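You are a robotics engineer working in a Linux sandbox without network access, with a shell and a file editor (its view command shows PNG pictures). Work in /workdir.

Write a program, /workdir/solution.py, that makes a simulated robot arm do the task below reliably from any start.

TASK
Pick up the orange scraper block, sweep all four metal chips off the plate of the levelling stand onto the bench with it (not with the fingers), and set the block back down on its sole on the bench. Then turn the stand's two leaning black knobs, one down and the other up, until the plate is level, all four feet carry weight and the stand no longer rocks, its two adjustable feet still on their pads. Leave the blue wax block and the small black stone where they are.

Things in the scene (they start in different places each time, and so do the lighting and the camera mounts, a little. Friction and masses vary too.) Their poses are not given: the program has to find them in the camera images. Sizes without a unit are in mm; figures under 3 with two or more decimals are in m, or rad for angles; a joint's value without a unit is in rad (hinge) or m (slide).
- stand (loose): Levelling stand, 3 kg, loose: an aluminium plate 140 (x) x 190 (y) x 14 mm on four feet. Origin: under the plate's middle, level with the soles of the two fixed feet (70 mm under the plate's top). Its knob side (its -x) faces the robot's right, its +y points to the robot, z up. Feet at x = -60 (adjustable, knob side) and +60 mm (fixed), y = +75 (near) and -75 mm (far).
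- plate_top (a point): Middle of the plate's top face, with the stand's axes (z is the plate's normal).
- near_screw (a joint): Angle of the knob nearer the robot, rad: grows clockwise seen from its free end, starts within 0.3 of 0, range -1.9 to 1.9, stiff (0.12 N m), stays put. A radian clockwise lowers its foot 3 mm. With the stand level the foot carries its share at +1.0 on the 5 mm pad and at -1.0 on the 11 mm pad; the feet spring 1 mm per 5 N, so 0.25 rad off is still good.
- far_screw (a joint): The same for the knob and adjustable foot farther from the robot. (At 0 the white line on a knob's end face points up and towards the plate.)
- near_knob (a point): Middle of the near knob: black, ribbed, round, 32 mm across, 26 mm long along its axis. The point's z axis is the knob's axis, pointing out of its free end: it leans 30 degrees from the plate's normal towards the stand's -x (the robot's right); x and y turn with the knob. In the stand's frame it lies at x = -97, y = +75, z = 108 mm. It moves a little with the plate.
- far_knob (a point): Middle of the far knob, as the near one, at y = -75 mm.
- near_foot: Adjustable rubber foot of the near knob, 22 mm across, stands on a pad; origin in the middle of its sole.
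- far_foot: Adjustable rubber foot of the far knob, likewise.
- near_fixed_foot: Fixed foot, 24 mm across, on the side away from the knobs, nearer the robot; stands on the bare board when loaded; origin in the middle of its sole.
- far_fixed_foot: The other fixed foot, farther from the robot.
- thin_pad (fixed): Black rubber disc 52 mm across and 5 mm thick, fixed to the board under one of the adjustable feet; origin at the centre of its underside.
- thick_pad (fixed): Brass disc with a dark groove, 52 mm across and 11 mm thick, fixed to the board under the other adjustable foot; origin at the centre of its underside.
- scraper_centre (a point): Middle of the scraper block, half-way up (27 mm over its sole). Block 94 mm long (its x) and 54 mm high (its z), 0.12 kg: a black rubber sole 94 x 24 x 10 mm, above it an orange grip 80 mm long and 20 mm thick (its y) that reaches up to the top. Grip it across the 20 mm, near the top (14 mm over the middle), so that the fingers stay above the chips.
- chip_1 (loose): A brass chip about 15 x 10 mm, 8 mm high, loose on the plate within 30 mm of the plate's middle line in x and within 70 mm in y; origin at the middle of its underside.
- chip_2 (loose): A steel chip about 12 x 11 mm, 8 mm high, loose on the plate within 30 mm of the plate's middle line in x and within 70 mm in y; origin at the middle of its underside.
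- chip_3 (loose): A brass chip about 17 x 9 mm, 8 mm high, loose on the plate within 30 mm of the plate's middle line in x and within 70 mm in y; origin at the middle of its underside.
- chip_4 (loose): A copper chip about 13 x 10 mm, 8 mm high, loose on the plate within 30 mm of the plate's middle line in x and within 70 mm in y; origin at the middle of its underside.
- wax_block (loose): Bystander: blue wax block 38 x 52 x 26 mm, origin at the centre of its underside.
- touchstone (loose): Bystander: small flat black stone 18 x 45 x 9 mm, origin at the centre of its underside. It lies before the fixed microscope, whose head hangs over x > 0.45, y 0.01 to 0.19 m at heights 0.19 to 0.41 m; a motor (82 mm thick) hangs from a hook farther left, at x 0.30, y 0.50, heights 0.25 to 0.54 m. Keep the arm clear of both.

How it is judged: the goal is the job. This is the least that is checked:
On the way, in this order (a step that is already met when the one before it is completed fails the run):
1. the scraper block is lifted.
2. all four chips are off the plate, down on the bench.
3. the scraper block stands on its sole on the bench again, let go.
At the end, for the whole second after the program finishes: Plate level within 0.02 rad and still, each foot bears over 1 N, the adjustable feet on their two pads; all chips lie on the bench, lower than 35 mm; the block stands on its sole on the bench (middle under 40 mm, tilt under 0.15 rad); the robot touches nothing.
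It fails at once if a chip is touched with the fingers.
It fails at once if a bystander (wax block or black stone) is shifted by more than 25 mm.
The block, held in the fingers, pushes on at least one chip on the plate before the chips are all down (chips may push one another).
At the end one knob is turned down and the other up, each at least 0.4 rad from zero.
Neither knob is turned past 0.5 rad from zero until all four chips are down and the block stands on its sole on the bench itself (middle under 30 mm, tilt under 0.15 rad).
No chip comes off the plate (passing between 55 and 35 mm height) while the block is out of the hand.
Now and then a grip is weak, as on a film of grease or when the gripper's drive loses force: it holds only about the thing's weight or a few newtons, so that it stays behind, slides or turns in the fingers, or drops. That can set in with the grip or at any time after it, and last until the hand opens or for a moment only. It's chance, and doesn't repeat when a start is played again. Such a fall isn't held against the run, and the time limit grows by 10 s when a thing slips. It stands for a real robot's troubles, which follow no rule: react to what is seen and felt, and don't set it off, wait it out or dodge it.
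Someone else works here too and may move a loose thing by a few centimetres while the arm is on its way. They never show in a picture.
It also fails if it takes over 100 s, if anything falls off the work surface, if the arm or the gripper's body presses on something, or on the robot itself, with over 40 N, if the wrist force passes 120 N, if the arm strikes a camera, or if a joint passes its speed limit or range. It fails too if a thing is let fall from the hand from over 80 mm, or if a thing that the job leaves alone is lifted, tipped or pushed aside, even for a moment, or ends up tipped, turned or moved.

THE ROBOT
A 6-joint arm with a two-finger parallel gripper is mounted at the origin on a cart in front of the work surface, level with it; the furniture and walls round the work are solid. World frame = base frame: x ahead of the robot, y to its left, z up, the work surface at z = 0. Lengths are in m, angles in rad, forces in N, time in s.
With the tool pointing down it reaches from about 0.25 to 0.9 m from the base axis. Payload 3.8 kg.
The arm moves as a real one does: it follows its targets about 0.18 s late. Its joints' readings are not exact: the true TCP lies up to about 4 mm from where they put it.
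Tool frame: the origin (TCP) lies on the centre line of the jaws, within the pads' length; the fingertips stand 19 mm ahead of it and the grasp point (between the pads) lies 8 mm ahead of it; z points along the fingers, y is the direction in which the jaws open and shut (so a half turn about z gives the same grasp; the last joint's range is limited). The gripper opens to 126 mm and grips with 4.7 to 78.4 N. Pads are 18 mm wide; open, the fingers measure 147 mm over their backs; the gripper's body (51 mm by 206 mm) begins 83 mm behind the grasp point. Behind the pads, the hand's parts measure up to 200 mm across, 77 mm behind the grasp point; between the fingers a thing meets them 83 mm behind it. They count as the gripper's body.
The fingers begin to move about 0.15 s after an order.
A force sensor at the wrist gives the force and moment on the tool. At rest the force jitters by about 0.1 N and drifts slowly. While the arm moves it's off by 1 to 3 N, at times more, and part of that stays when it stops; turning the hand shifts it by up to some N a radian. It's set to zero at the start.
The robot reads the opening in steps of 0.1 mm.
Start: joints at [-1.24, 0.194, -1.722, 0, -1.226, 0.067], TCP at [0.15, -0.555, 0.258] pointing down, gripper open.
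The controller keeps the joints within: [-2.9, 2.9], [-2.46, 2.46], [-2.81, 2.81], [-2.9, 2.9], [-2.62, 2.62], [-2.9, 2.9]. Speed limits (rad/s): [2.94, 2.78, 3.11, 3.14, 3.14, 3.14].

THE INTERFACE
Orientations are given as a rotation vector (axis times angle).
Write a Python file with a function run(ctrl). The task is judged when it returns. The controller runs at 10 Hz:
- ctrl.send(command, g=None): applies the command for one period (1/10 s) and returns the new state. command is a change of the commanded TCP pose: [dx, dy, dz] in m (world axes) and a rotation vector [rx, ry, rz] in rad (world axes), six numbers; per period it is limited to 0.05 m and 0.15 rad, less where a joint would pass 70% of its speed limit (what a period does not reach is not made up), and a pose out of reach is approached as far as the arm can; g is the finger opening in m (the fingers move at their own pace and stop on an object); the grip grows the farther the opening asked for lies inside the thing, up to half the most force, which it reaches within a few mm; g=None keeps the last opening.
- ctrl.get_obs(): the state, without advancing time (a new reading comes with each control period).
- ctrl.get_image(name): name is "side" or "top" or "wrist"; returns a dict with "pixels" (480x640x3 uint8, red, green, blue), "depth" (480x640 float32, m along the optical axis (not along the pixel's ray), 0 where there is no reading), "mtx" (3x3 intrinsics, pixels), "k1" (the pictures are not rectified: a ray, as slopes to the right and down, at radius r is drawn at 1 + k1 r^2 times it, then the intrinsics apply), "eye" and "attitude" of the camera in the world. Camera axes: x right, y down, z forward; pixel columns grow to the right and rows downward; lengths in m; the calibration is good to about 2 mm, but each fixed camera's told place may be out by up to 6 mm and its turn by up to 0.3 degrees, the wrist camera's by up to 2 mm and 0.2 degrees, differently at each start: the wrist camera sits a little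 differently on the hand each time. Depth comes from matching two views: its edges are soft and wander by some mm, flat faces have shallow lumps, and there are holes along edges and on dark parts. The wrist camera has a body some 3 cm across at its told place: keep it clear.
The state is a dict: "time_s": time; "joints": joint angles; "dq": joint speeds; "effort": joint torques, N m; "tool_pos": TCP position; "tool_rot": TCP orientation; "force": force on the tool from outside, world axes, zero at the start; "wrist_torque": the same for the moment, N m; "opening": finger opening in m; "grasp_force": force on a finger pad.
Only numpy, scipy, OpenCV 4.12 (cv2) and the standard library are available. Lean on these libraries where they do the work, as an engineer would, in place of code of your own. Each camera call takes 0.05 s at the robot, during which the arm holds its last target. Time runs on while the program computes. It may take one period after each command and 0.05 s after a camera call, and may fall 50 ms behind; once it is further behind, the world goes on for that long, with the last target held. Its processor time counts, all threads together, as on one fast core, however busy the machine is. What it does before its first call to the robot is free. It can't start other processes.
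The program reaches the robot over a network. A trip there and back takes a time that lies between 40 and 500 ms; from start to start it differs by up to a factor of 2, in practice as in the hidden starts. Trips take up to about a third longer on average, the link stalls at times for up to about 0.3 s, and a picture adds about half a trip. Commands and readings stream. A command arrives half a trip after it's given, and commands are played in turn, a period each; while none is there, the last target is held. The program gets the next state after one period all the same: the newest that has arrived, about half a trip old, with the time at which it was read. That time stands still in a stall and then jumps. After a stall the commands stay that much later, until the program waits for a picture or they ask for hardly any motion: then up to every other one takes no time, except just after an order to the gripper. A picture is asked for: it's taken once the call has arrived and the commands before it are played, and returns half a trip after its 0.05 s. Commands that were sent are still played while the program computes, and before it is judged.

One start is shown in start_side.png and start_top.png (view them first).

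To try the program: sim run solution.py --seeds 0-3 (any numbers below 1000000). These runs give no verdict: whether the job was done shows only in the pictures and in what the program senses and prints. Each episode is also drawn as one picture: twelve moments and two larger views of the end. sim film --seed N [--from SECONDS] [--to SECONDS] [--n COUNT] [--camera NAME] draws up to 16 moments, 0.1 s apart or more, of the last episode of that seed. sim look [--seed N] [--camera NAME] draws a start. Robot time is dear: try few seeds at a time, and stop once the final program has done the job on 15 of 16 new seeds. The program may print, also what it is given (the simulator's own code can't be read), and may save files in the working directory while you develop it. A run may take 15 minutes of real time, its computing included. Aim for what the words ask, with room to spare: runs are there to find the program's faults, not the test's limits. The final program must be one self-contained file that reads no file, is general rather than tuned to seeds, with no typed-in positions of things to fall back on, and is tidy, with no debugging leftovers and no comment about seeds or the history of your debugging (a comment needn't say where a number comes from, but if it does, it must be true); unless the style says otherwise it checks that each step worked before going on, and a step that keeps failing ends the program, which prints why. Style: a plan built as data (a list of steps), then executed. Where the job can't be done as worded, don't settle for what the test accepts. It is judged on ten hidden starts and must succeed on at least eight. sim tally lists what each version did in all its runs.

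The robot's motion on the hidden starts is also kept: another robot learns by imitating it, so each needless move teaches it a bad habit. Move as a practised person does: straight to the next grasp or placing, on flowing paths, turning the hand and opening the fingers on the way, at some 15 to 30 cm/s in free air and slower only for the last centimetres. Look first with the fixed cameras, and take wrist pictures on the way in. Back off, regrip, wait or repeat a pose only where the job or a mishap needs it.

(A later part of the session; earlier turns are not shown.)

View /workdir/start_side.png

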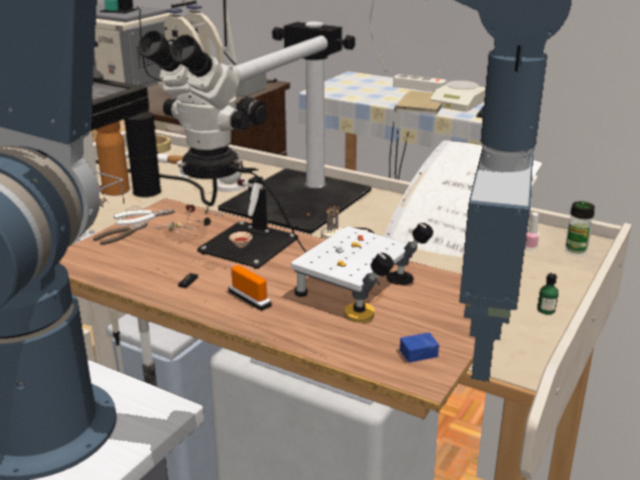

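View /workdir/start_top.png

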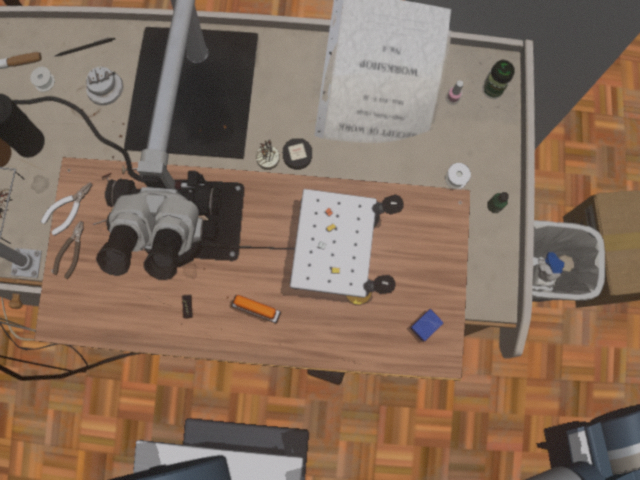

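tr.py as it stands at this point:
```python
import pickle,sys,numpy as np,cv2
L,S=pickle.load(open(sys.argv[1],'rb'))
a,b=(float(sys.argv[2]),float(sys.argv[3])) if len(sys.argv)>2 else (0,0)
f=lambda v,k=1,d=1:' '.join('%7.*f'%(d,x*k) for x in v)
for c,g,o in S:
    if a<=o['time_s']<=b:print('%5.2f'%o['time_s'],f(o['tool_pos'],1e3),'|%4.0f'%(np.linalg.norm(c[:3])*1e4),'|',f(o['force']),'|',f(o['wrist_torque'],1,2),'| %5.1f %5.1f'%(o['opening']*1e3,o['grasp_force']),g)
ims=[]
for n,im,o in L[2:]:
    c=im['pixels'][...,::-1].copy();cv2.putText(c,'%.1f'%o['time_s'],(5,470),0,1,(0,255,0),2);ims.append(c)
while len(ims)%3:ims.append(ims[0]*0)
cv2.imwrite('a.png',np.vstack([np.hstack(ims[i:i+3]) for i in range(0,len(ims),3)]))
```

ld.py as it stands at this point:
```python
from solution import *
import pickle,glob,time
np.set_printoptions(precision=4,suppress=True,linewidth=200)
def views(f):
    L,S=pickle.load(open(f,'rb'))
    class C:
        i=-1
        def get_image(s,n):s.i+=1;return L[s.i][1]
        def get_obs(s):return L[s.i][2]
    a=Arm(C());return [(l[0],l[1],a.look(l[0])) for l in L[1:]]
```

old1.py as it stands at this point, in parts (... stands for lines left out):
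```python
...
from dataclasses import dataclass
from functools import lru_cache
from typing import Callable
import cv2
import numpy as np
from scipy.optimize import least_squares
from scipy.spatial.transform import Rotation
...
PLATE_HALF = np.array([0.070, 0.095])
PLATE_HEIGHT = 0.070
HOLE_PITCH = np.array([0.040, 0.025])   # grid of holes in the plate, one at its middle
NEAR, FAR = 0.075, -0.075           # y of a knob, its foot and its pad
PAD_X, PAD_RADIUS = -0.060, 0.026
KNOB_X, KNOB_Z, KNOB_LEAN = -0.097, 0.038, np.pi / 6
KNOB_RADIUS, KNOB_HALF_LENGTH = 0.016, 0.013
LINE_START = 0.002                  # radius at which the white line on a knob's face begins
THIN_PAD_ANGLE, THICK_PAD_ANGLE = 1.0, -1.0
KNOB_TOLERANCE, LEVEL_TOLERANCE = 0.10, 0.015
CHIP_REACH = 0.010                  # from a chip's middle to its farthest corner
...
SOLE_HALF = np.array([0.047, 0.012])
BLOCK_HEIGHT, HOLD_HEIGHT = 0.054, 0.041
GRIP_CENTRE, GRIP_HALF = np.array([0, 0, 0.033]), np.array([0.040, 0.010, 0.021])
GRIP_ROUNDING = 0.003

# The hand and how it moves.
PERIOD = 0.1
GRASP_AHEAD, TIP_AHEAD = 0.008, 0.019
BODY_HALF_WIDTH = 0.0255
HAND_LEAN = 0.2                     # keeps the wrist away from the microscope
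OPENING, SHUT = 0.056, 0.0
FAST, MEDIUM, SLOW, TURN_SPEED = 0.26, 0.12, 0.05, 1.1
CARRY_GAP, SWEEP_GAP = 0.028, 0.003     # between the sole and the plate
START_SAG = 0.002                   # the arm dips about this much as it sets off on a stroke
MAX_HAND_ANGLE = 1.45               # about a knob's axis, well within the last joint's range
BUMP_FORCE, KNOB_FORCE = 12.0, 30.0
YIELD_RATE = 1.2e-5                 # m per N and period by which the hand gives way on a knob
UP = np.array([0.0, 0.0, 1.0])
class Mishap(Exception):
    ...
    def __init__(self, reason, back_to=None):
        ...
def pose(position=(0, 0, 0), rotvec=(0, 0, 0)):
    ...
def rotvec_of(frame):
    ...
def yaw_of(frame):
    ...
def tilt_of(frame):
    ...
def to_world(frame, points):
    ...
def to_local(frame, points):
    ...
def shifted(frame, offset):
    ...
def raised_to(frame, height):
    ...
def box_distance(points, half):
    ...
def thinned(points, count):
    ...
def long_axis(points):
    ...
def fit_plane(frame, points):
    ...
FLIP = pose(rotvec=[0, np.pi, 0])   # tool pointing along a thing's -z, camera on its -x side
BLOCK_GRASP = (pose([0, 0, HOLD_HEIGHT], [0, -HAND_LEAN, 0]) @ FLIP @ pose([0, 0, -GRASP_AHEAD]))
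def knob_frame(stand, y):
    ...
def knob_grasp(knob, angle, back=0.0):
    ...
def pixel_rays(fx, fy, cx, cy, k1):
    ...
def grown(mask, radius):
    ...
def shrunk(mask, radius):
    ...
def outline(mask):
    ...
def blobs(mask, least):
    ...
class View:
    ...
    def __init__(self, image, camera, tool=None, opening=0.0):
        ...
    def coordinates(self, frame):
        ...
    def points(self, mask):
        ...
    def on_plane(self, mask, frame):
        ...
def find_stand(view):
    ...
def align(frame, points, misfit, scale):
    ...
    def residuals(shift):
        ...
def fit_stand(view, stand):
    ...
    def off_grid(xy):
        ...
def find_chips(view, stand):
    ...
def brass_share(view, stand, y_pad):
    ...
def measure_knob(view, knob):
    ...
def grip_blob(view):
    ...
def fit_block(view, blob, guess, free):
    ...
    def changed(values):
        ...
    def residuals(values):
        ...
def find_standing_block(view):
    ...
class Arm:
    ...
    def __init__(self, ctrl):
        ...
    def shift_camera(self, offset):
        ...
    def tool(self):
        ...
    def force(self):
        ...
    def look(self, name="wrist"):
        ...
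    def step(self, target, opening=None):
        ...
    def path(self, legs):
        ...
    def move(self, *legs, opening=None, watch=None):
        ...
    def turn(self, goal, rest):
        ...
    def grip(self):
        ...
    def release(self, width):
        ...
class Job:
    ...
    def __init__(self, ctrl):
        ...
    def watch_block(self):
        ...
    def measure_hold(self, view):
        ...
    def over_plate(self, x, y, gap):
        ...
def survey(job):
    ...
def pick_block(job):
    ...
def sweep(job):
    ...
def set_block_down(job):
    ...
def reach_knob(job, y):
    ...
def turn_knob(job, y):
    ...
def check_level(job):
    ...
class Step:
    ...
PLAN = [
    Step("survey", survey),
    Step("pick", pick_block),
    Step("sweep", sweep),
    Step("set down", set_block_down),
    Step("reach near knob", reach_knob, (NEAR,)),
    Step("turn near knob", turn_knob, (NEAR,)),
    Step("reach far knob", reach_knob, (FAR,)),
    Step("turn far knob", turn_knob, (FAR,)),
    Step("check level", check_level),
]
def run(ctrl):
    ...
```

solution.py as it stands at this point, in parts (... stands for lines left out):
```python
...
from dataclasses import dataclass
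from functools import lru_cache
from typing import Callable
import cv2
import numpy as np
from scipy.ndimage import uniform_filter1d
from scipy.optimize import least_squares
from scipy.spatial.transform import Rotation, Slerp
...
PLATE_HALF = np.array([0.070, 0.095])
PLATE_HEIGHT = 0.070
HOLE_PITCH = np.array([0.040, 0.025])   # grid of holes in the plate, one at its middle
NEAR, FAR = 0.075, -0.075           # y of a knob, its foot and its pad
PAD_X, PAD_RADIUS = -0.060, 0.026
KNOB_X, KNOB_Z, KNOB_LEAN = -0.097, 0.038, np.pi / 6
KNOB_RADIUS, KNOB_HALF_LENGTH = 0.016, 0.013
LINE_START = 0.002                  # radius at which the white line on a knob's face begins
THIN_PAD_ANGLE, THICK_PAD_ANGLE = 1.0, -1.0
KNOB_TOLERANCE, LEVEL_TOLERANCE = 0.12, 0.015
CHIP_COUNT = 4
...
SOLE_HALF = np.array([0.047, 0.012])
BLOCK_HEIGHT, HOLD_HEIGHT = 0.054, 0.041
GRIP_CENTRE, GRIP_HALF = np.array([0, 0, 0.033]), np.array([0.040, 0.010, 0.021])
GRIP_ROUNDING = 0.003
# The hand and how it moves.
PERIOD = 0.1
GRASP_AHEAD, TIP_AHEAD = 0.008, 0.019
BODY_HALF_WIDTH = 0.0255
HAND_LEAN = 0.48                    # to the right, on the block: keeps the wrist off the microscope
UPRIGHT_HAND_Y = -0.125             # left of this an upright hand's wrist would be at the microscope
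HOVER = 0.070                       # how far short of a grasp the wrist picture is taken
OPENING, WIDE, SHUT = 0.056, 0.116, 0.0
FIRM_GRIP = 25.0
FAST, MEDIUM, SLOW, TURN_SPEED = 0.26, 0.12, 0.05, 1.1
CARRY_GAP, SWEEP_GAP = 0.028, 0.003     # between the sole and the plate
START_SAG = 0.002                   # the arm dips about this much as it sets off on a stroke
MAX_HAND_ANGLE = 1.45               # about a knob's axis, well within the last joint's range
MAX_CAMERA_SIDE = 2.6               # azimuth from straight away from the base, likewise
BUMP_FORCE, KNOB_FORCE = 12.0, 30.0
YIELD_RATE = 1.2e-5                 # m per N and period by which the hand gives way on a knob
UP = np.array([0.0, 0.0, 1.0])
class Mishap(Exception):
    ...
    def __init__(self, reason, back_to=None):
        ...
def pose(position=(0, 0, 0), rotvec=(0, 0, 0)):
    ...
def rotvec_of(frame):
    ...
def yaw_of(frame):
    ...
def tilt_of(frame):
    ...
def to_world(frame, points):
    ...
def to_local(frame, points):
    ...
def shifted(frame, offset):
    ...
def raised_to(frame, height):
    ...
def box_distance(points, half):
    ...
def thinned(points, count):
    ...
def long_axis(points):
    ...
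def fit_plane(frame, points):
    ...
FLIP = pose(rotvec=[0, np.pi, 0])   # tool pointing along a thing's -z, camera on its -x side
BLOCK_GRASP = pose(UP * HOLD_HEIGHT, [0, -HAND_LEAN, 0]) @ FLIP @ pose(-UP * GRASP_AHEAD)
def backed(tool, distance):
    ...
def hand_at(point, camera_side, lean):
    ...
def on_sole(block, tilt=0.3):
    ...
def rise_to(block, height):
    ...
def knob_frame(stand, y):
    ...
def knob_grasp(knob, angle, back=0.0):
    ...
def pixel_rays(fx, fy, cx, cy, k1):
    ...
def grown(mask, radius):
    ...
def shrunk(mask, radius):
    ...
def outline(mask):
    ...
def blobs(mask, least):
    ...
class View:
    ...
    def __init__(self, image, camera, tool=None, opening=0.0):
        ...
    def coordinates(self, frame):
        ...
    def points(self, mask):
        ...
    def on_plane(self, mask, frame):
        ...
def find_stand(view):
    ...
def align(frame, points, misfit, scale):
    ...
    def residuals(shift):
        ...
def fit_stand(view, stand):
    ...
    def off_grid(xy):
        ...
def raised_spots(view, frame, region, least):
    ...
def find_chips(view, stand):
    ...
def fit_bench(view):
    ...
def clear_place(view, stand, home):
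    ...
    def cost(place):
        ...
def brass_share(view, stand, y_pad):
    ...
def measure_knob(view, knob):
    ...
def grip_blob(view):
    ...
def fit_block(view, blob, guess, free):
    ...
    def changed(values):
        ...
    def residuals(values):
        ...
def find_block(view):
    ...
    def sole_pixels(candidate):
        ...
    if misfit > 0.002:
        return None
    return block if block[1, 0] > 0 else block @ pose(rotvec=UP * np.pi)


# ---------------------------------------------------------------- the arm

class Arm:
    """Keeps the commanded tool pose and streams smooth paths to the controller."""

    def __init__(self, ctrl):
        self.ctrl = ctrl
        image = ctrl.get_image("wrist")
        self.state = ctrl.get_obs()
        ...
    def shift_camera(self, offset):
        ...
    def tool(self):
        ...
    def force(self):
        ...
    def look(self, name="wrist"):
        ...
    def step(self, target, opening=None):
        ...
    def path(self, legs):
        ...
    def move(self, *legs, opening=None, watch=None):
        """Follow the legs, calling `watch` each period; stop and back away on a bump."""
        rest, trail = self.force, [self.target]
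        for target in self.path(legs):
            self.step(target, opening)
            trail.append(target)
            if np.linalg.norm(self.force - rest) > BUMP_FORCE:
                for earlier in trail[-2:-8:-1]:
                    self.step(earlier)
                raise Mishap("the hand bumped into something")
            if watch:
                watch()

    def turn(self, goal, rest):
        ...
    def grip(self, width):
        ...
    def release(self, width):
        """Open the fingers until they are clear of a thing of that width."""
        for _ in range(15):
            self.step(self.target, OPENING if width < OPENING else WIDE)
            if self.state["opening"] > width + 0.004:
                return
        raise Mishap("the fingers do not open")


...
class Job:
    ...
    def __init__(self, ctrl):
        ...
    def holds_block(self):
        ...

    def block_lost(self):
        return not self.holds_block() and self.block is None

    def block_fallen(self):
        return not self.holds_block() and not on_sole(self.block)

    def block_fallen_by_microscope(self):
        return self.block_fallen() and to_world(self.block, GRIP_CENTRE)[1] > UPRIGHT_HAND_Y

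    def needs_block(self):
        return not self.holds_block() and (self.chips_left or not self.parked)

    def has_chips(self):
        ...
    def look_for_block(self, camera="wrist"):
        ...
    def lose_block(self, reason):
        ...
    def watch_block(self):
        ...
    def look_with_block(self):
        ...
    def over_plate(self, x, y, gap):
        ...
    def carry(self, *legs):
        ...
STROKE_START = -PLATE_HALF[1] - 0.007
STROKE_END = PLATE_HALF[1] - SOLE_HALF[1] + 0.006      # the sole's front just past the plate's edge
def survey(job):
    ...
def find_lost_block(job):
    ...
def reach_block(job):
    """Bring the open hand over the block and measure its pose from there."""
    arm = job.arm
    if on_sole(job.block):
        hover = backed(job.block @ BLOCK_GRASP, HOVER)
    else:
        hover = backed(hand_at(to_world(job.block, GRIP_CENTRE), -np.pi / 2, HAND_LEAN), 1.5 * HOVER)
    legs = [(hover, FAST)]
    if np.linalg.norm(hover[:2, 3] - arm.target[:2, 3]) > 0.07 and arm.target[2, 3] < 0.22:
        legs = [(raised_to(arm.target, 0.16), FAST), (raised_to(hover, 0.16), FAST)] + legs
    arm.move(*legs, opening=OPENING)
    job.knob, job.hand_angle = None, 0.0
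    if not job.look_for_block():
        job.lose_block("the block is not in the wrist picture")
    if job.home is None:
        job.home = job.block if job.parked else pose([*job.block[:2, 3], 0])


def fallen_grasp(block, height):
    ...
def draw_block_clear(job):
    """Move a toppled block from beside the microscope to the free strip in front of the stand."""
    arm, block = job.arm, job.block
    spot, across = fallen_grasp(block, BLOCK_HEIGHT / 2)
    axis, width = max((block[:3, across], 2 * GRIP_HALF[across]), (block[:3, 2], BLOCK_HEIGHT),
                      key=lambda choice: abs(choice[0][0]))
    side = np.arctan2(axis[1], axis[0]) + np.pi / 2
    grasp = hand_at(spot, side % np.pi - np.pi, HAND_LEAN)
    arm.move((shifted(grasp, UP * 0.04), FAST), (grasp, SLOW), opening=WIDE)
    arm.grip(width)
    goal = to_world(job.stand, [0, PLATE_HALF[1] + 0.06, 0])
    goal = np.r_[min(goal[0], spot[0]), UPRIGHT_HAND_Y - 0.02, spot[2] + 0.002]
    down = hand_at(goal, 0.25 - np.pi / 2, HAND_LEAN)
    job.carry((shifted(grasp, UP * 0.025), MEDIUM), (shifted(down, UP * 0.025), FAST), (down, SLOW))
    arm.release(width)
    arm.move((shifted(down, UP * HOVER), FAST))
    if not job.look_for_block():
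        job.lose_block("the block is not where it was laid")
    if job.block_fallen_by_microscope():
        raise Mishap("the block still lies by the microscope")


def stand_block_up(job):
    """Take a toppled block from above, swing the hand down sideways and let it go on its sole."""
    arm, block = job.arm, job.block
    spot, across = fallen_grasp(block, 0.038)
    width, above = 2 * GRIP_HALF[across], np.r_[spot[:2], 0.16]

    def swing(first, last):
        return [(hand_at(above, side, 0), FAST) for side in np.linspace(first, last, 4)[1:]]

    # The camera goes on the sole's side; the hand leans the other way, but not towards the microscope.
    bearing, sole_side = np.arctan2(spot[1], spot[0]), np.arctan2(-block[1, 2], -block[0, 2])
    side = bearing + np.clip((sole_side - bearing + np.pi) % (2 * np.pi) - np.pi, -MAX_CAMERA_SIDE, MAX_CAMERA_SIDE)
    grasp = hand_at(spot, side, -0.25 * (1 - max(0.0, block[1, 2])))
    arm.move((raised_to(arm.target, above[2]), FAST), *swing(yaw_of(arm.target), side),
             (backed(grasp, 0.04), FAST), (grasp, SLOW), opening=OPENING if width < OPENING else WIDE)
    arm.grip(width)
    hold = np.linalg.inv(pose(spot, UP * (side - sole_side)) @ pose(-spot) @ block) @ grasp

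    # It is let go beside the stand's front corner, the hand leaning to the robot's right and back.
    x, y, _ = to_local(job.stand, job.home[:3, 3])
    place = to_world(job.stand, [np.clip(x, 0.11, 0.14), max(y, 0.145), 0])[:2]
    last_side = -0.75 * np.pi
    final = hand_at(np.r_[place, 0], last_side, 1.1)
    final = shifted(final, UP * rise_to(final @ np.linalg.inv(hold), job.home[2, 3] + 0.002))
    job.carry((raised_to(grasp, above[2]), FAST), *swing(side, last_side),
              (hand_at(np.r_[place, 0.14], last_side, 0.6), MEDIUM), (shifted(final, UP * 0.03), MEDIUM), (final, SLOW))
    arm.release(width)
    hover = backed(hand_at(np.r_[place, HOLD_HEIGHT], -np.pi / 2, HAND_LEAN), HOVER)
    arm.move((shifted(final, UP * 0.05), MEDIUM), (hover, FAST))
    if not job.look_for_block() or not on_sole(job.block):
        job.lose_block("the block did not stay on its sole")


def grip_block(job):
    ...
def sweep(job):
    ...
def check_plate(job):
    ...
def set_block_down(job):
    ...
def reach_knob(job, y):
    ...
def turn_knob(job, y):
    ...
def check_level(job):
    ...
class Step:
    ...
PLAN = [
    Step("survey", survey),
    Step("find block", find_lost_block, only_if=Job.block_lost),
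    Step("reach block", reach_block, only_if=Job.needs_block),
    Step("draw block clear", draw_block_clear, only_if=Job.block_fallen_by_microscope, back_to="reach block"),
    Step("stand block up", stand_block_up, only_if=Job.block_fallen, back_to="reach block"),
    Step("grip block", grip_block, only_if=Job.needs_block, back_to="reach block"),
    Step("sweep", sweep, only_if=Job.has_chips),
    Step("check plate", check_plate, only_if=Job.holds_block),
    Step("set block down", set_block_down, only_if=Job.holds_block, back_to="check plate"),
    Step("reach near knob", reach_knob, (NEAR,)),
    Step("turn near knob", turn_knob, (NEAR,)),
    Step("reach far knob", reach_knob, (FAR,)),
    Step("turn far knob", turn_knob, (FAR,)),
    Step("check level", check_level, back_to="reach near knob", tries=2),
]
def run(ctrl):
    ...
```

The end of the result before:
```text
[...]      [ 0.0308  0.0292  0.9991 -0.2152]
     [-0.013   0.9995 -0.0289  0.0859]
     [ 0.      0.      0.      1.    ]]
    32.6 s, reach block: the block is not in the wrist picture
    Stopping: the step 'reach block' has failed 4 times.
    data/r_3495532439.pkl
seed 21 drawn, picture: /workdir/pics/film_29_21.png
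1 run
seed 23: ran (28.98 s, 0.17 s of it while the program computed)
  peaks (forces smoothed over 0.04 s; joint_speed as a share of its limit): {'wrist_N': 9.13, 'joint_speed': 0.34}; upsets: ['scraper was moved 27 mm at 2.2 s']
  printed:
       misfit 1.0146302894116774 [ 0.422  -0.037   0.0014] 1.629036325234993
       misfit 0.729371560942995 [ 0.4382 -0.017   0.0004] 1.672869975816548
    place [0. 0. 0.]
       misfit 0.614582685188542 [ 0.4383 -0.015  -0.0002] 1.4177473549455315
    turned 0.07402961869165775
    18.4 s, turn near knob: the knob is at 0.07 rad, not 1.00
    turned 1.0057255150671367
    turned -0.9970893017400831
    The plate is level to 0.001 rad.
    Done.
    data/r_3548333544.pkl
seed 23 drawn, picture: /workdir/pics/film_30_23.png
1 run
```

```bash
cd /workdir; python tr.py data/r_3495532439.pkl 10.5 19.6 | cut -c1-62,85-
```

View /workdir/a.png

```text
10.54   437.0    -7.4    28.8 |   0 |     0.2    -0.2     0.3 .01 |  98.7   0.0 0.0
10.64   437.1    -7.4    28.8 |   0 |     0.2     0.0     0.1 .00 |  77.0   0.0 0.0
10.74   437.1    -7.4    28.8 |   0 |    -0.9     0.3     0.8 .01 |  54.5  10.4 0.0
10.84   437.2    -7.4    28.8 |   0 |    -0.1     0.1    -0.8 .00 |  53.9  38.6 0.0
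10.94   437.2    -7.4    28.8 |  39 |     0.2    -0.2    -0.8 .00 |  53.9  38.6 None
11.04   437.2    -7.4    28.8 |  77 |     0.2    -0.1    -0.7 .00 |  53.9  38.6 None
11.14   437.2    -7.4    28.8 | 110 |     0.2     0.0    -0.7 .00 |  53.9  38.6 None
11.24   437.3    -7.3    29.8 | 160 |     0.9    -0.2    -1.9 .03 |  53.9  38.6 None
11.34   435.8    -7.4    36.7 | 237 |     0.5     1.4    -1.6 .03 |  53.9  38.6 None
11.44   432.4   -14.6    44.4 | 251 |    -0.6     1.3    -1.7 .01 |  53.9  38.6 None
11.54   431.4   -30.0    50.5 | 251 |     0.4     1.8    -2.1 .00 |  53.9  38.6 None
11.63   432.3   -50.3    55.4 | 235 |    -0.0     0.4    -0.7 .02 |  53.9  38.6 None
11.74   430.7   -76.6    57.8 | 152 |     0.2     0.8    -0.7 .00 |  53.9  38.6 None
11.83   428.0   -98.9    58.0 |  76 |     1.1    -0.6    -0.9 .01 |  53.9  38.6 None
11.94   425.4  -122.8    57.5 |  48 |    -0.3    -0.2    -0.7 .01 |  53.9  38.6 None
12.03   423.7  -137.5    55.7 |  48 |    -0.3     0.6    -0.1 .02 |  53.9  38.6 None
12.14   422.3  -146.0    51.2 |  48 |     0.2    -0.7    -0.6 .00 |  53.9  38.6 None
12.24   420.1  -146.7    46.4 |  32 |     0.1     0.3    -0.6 .00 |  53.9  38.6 None
12.34   419.0  -146.4    41.5 |  16 |    -0.1     0.1    -1.3 .01 |  53.9  38.6 None
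12.44   419.2  -147.1    36.5 |   0 |     0.1    -0.2    -1.0 .00 |  53.9  38.6 0.056
12.54   419.6  -147.7    33.1 |   0 |     0.1     0.2    -1.2 .01 |  53.9  38.6 0.056
12.64   420.2  -148.3    31.4 |   0 |    -0.0     0.2    -1.4 .00 |  54.4   2.3 0.056
12.74   420.5  -148.5    31.0 |   0 |    -0.1     0.4    -0.1 .01 |  55.8   0.0 0.056
12.84   420.7  -148.7    30.9 |   0 |    -0.1    -0.1     0.2 .00 |  56.0   0.0 0.056
12.94   420.8  -148.8    30.9 |   0 |    -0.2     0.2     0.7 .01 |  56.0   0.0 0.056
13.04   420.7  -149.2    30.9 |   0 |    -0.2     0.2     0.3 .01 |  56.0   0.0 0.056
13.14   420.7  -149.4    30.8 |   0 |     0.1     0.1     0.0 .00 |  56.0   0.0 0.056
13.24   420.7  -149.4    30.8 |   0 |     0.1     0.1     0.1 .00 |  56.0   0.0 0.056
13.33   420.7  -149.4    30.8 |   0 |     0.1    -0.0     0.2 .00 |  56.0   0.0 0.056
13.44   420.9  -149.2    30.9 |   0 |    -0.1     0.5    -0.0 .01 |  56.0   0.0 0.056
13.54   421.0  -148.9    30.8 |   0 |     0.3    -0.0     0.1 .01 |  56.0   0.0 0.056
13.64   420.8  -148.8    30.4 |   0 |     0.3    -0.1     0.3 .00 |  56.0   0.0 0.056
13.73   420.8  -148.7    30.4 |   0 |     0.5     0.0     0.1 .00 |  56.0   0.0 0.056
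13.84   420.8  -148.7    30.4 |   0 |     0.1     0.1    -0.0 .01 |  56.0   0.0 0.056
13.94   420.8  -148.7    30.4 |  84 |     0.4     0.1     0.2 .01 |  56.0   0.0 0.056
14.04   420.8  -148.7    30.4 | 167 |     0.2     0.1    -0.2 .01 |  56.0   0.0 0.056
14.13   420.8  -148.7    30.4 | 251 |     0.4    -0.1     0.2 .01 |  56.0   0.0 0.056
14.24   419.9  -147.4    36.3 | 251 |    -0.3     0.4    -0.5 .01 |  56.0   0.0 0.056
14.33   420.1  -145.8    51.9 | 251 |    -0.1     0.5    -1.3 .01 |  56.0   0.0 0.056
14.44   421.7  -146.7    77.5 | 194 |     0.4    -0.6    -1.2 .00 |  56.0   0.0 0.056
14.53   422.5  -147.1   100.4 | 181 |    -0.1     1.5     1.0 .01 |  56.0   0.0 0.056
14.64   423.6  -146.8   125.8 | 236 |     0.4     0.3     0.0 .00 |  56.0   0.0 0.056
14.74   425.0  -144.3   143.9 | 248 |    -0.4    -1.3     0.4 .03 |  56.0   0.0 0.056
14.84   430.5  -132.5   156.7 | 186 |    -0.1    -0.0     1.3 .02 |  56.0   0.0 0.056
14.93   433.9  -113.2   161.2 | 188 |    -0.8     1.2     1.2 .00 |  56.0   0.0 0.056
15.03   437.8   -91.4   160.4 | 167 |     0.2     0.7     1.6 .00 |  56.0   0.0 0.056
15.13   441.5   -74.5   153.4 |  84 |    -0.2     1.4     1.6 .01 |  56.0   0.0 0.056
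15.23   444.1   -65.2   142.5 |   0 |     0.2     1.4     0.9 .01 |  56.0   0.0 None
15.34   445.1   -61.8   128.1 |   0 |     0.4     0.1    -1.0 .02 |  56.0   0.0 None
15.43   444.0   -60.0   117.8 |   0 |     0.5    -0.6    -1.1 .00 |  56.0   0.0 None
15.86   442.7   -56.2   110.5 |  85 |     0.3     0.0     0.2 .00 |  56.0   0.0 0.116
15.96   442.5   -56.0   110.4 | 169 |     0.1     0.2     0.2 .00 |  56.0   0.0 0.116
16.06   442.5   -56.0   110.4 | 181 |     0.7    -0.3    -0.2 .02 |  58.6   0.0 0.116
16.15   439.7   -53.6   115.2 | 138 |    -0.5     0.7    -1.5 .02 |  75.1   0.0 0.116
16.26   438.5   -54.7   130.5 | 153 |    -0.2     0.6    -1.8 .02 |  98.7   0.0 0.116
16.36   440.2   -61.1   145.9 | 153 |     1.9     0.9    -0.5 .02 | 113.6   0.0 0.116
16.46   440.0   -71.2   157.6 | 153 |    -0.0     0.2     0.1 .00 | 115.7   0.0 0.116
16.55   439.6   -83.8   162.4 | 150 |    -0.1    -0.8    -0.7 .02 | 116.0   0.0 0.116
16.65   436.4   -97.7   164.0 |  99 |    -0.5     0.6     0.4 .00 | 116.0   0.0 0.116
16.76   433.4  -113.4   165.3 |  48 |    -1.2    -1.2     0.2 .00 | 116.0   0.0 0.116
16.86   431.7  -126.2   166.7 |   0 |    -0.7    -0.3     0.6 .00 | 116.0   0.0 0.116
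16.96   430.8  -135.1   167.6 |   0 |     0.1    -0.5    -0.5 .00 | 116.0   0.0 0.116
17.05   430.5  -139.6   168.1 |   0 |     0.9    -0.2     0.8 .01 | 116.0   0.0 0.116
17.15   430.5  -141.8   168.3 |   0 |     1.1    -0.4     0.7 .00 | 116.0   0.0 0.116
17.25   430.5  -142.9   168.4 |   0 |     0.3    -0.7     0.8 .01 | 116.0   0.0 0.116
17.36   430.5  -143.3   168.5 |   8 |    -0.1     0.3    -0.6 .01 | 116.0   0.0 0.116
17.46   430.5  -143.4   168.5 |  93 |     0.4    -0.2    -0.4 .00 | 116.0   0.0 0.116
17.56   430.5  -143.6   168.5 | 178 |     1.1    -0.6     0.0 .00 | 116.0   0.0 0.116
17.66   431.3  -143.9   168.1 | 255 |    -0.3    -0.6     1.0 .00 | 116.0   0.0 0.116
17.76   431.5  -143.8   160.4 | 244 |     0.3    -1.3     1.8 .02 | 116.0   0.0 0.116
17.86   430.6  -143.1   142.5 | 175 |    -0.4     0.1     0.9 .00 | 116.0   0.0 0.116
17.96   431.9  -142.4   119.7 | 106 |    -0.3    -1.1     0.3 .01 | 116.0   0.0 0.116
18.06   433.4  -141.6    96.9 |  49 |     1.0     0.2     0.5 .01 | 116.0   0.0 0.116
18.16   434.0  -141.0    78.6 |  49 |    -0.3     0.3    -0.8 .01 | 116.0   0.0 0.116
18.26   434.2  -141.2    66.8 |  49 |     0.1     0.2    -0.3 .01 | 116.0   0.0 0.116
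18.36   435.2  -142.3    60.2 |  49 |    -0.3    -0.1    -0.4 .01 | 116.0   0.0 0.116
18.46   436.8  -143.2    55.8 |  49 |     0.1    -0.1     0.0 .01 | 116.0   0.0 0.116
18.56   438.3  -143.8    51.5 |  49 |    -1.1    -0.0     2.0 .12 | 116.0   1.0 0.116
18.66   437.7  -144.0    46.6 |  33 |    -4.3     1.1     5.3 .28 | 116.0   2.3 0.116
18.76   436.0  -144.4    41.6 |  16 |    -8.1    -4.9    20.5 .59 | 116.0   9.2 0.116
18.85   435.0  -145.1    38.4 |  16 |   -14.1    -9.1    37.9 .00 | 116.0  16.4 None
18.96   434.3  -145.7    36.0 |  33 |   -19.0   -11.4    50.3 .36 | 116.0  21.9 None
19.05   434.2  -145.8    35.4 |  49 |   -19.9    -8.5    58.5 .42 | 116.0  24.8 None
19.16   434.2  -145.8    35.4 |  49 |   -19.5    -8.5    56.6 .38 | 116.0  24.0 None
19.26   434.2  -145.8    35.4 |  49 |   -18.8    -8.6    53.5 .35 | 116.0  23.1 None
19.36   434.3  -145.7    36.9 |  49 |    -7.7     3.5    30.8 .57 | 116.0  12.6 None
19.45   433.7  -145.6    39.3 |  20 |    -1.6     3.0     7.9 .17 | 116.0   3.4 0.056
19.56   432.9  -145.4    42.9 |  20 |     0.0    -0.3    -0.6 .01 | 116.0   0.0 None
```

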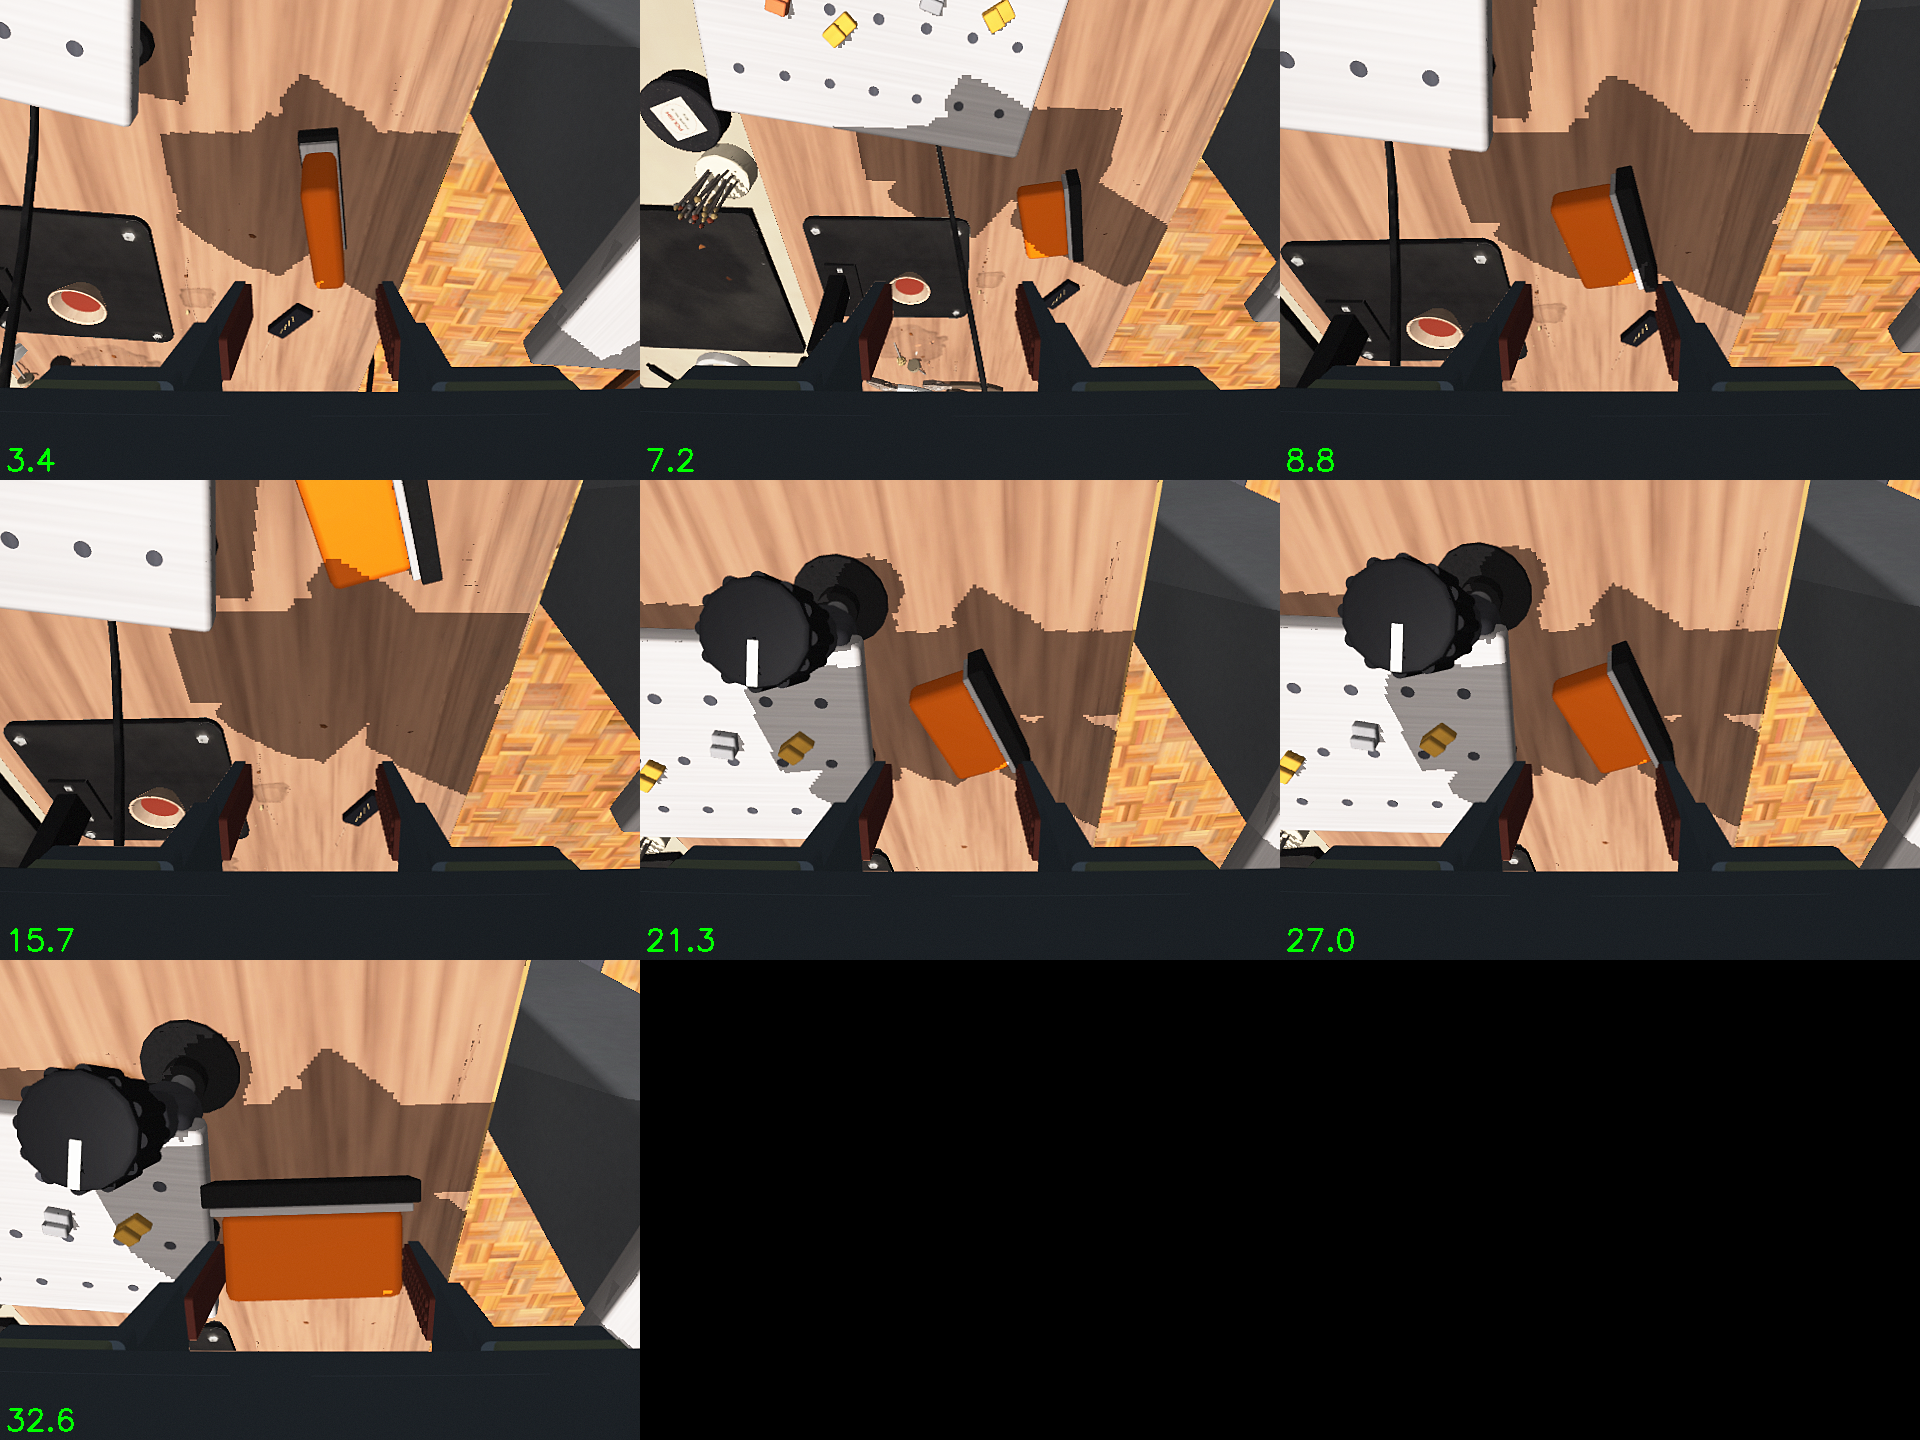

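```bash
cd /workdir; python - <<'E'
s=open('solution.py').read()
def rep(a,b):
    global s
    assert s.count(a)==1,a
    s=s.replace(a,b)
rep("OPENING, WIDE, SHUT = 0.056, 0.116, 0.0","OPENING, SHUT = 0.056, 0.0")
rep("self.step(self.target, OPENING if width < OPENING else WIDE)","self.step(self.target, opening_for(width))")
rep("opening=OPENING if width < OPENING else WIDE)","opening=opening_for(width))")
rep("opening=WIDE)","opening=opening_for(width))")
rep("class Arm:",'''def opening_for(width):
    return max(OPENING, width + 0.024)


class Arm:''')
rep("for earlier in trail[-2:-8:-1]:","way_back = trail[-2:-8:-1]\n                for earlier in way_back + way_back[-1:] * 3:")
rep("PLATE_HALF[1] + 0.06, 0])","PLATE_HALF[1] + 0.085, 0])")
rep('''    def block_fallen_by_microscope(self):
        return self.block_fallen() and to_world(self.block, GRIP_CENTRE)[1] > UPRIGHT_HAND_Y''','''    def block_hemmed_in(self):
        """Toppled where the microscope or the stand leaves no room for an upright hand."""
        if not self.block_fallen():
            return False
        middle = to_world(self.block, GRIP_CENTRE)
        beside_stand = middle[2] < 0.05 and box_distance(to_local(self.stand, middle)[:2], PLATE_HALF) < 0.06
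        return beside_stand or middle[1] > UPRIGHT_HAND_Y''')
s=s.replace("block_fallen_by_microscope","block_hemmed_in")
rep("the block still lies by the microscope","the block is still hemmed in")
rep("Move a toppled block from beside the microscope to","Move a toppled block to")
rep("np.r_[min(goal[0], spot[0]), UPRIGHT_HAND_Y - 0.02, spot[2] + 0.002]","np.r_[goal[0], UPRIGHT_HAND_Y - 0.025, spot[2]]")
rep("    arm.move(*legs, opening=OPENING)\n","    arm.move(*legs, opening=OPENING if arm.target[2, 3] > 0.15 else None)\n")
open('solution.py','w').write(s)
E
cat > t5.py <<'E'
from ld import *
import solution
out=[]
for n,im,v in views('data/r_3495532439.pkl')[2:]:
    t=time.process_time();b=find_block(v);print(time.process_time()-t);c=im['pixels'][...,::-1].copy();c[outline(grip_blob(v))]=(0,255,0)
    if b is not None:
        q=to_local(v.camera,to_world(b,GRIP_CENTRE+GRIP_HALF*(2*np.array(list(np.ndindex(2,2,2)))-1)));K=im['mtx'];r=q[:,:2]/q[:,2:];r*=1+im['k1']*(r**2).sum(1,keepdims=True)
        for p in r*K[0,0]+K[:2,2]:cv2.circle(c,p.astype(int),2,(255,0,0),-1)
    out.append(c)
cv2.imwrite('a.png',np.vstack([np.hstack(out[:3]),np.hstack(out[3:6])]))
E
python t5.py | grep -v '^ \['
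```

View /workdir/a.png

```text
Traceback (most recent call last):
  File "/workdir/t5.py", line 4, in <module>
    for n,im,v in views('data/r_3495532439.pkl')[2:]:
                  ~~~~~^^^^^^^^^^^^^^^^^^^^^^^^^
  File "/workdir/ld.py", line 10, in views
    a=Arm(C());return [(l[0],l[1],a.look(l[0])) for l in L[1:]]
                                  ~~~~~~^^^^^^
  File "/workdir/solution.py", line 475, in look
    self.step(self.target)
    ~~~~~~~~~^^^^^^^^^^^^^
  File "/workdir/solution.py", line 486, in step
    self.state = self.ctrl.send(np.r_[target[:3, 3] - self.target[:3, 3], turn], opening)
                 ^^^^^^^^^^^^^^
AttributeError: 'C' object has no attribute 'send'
```

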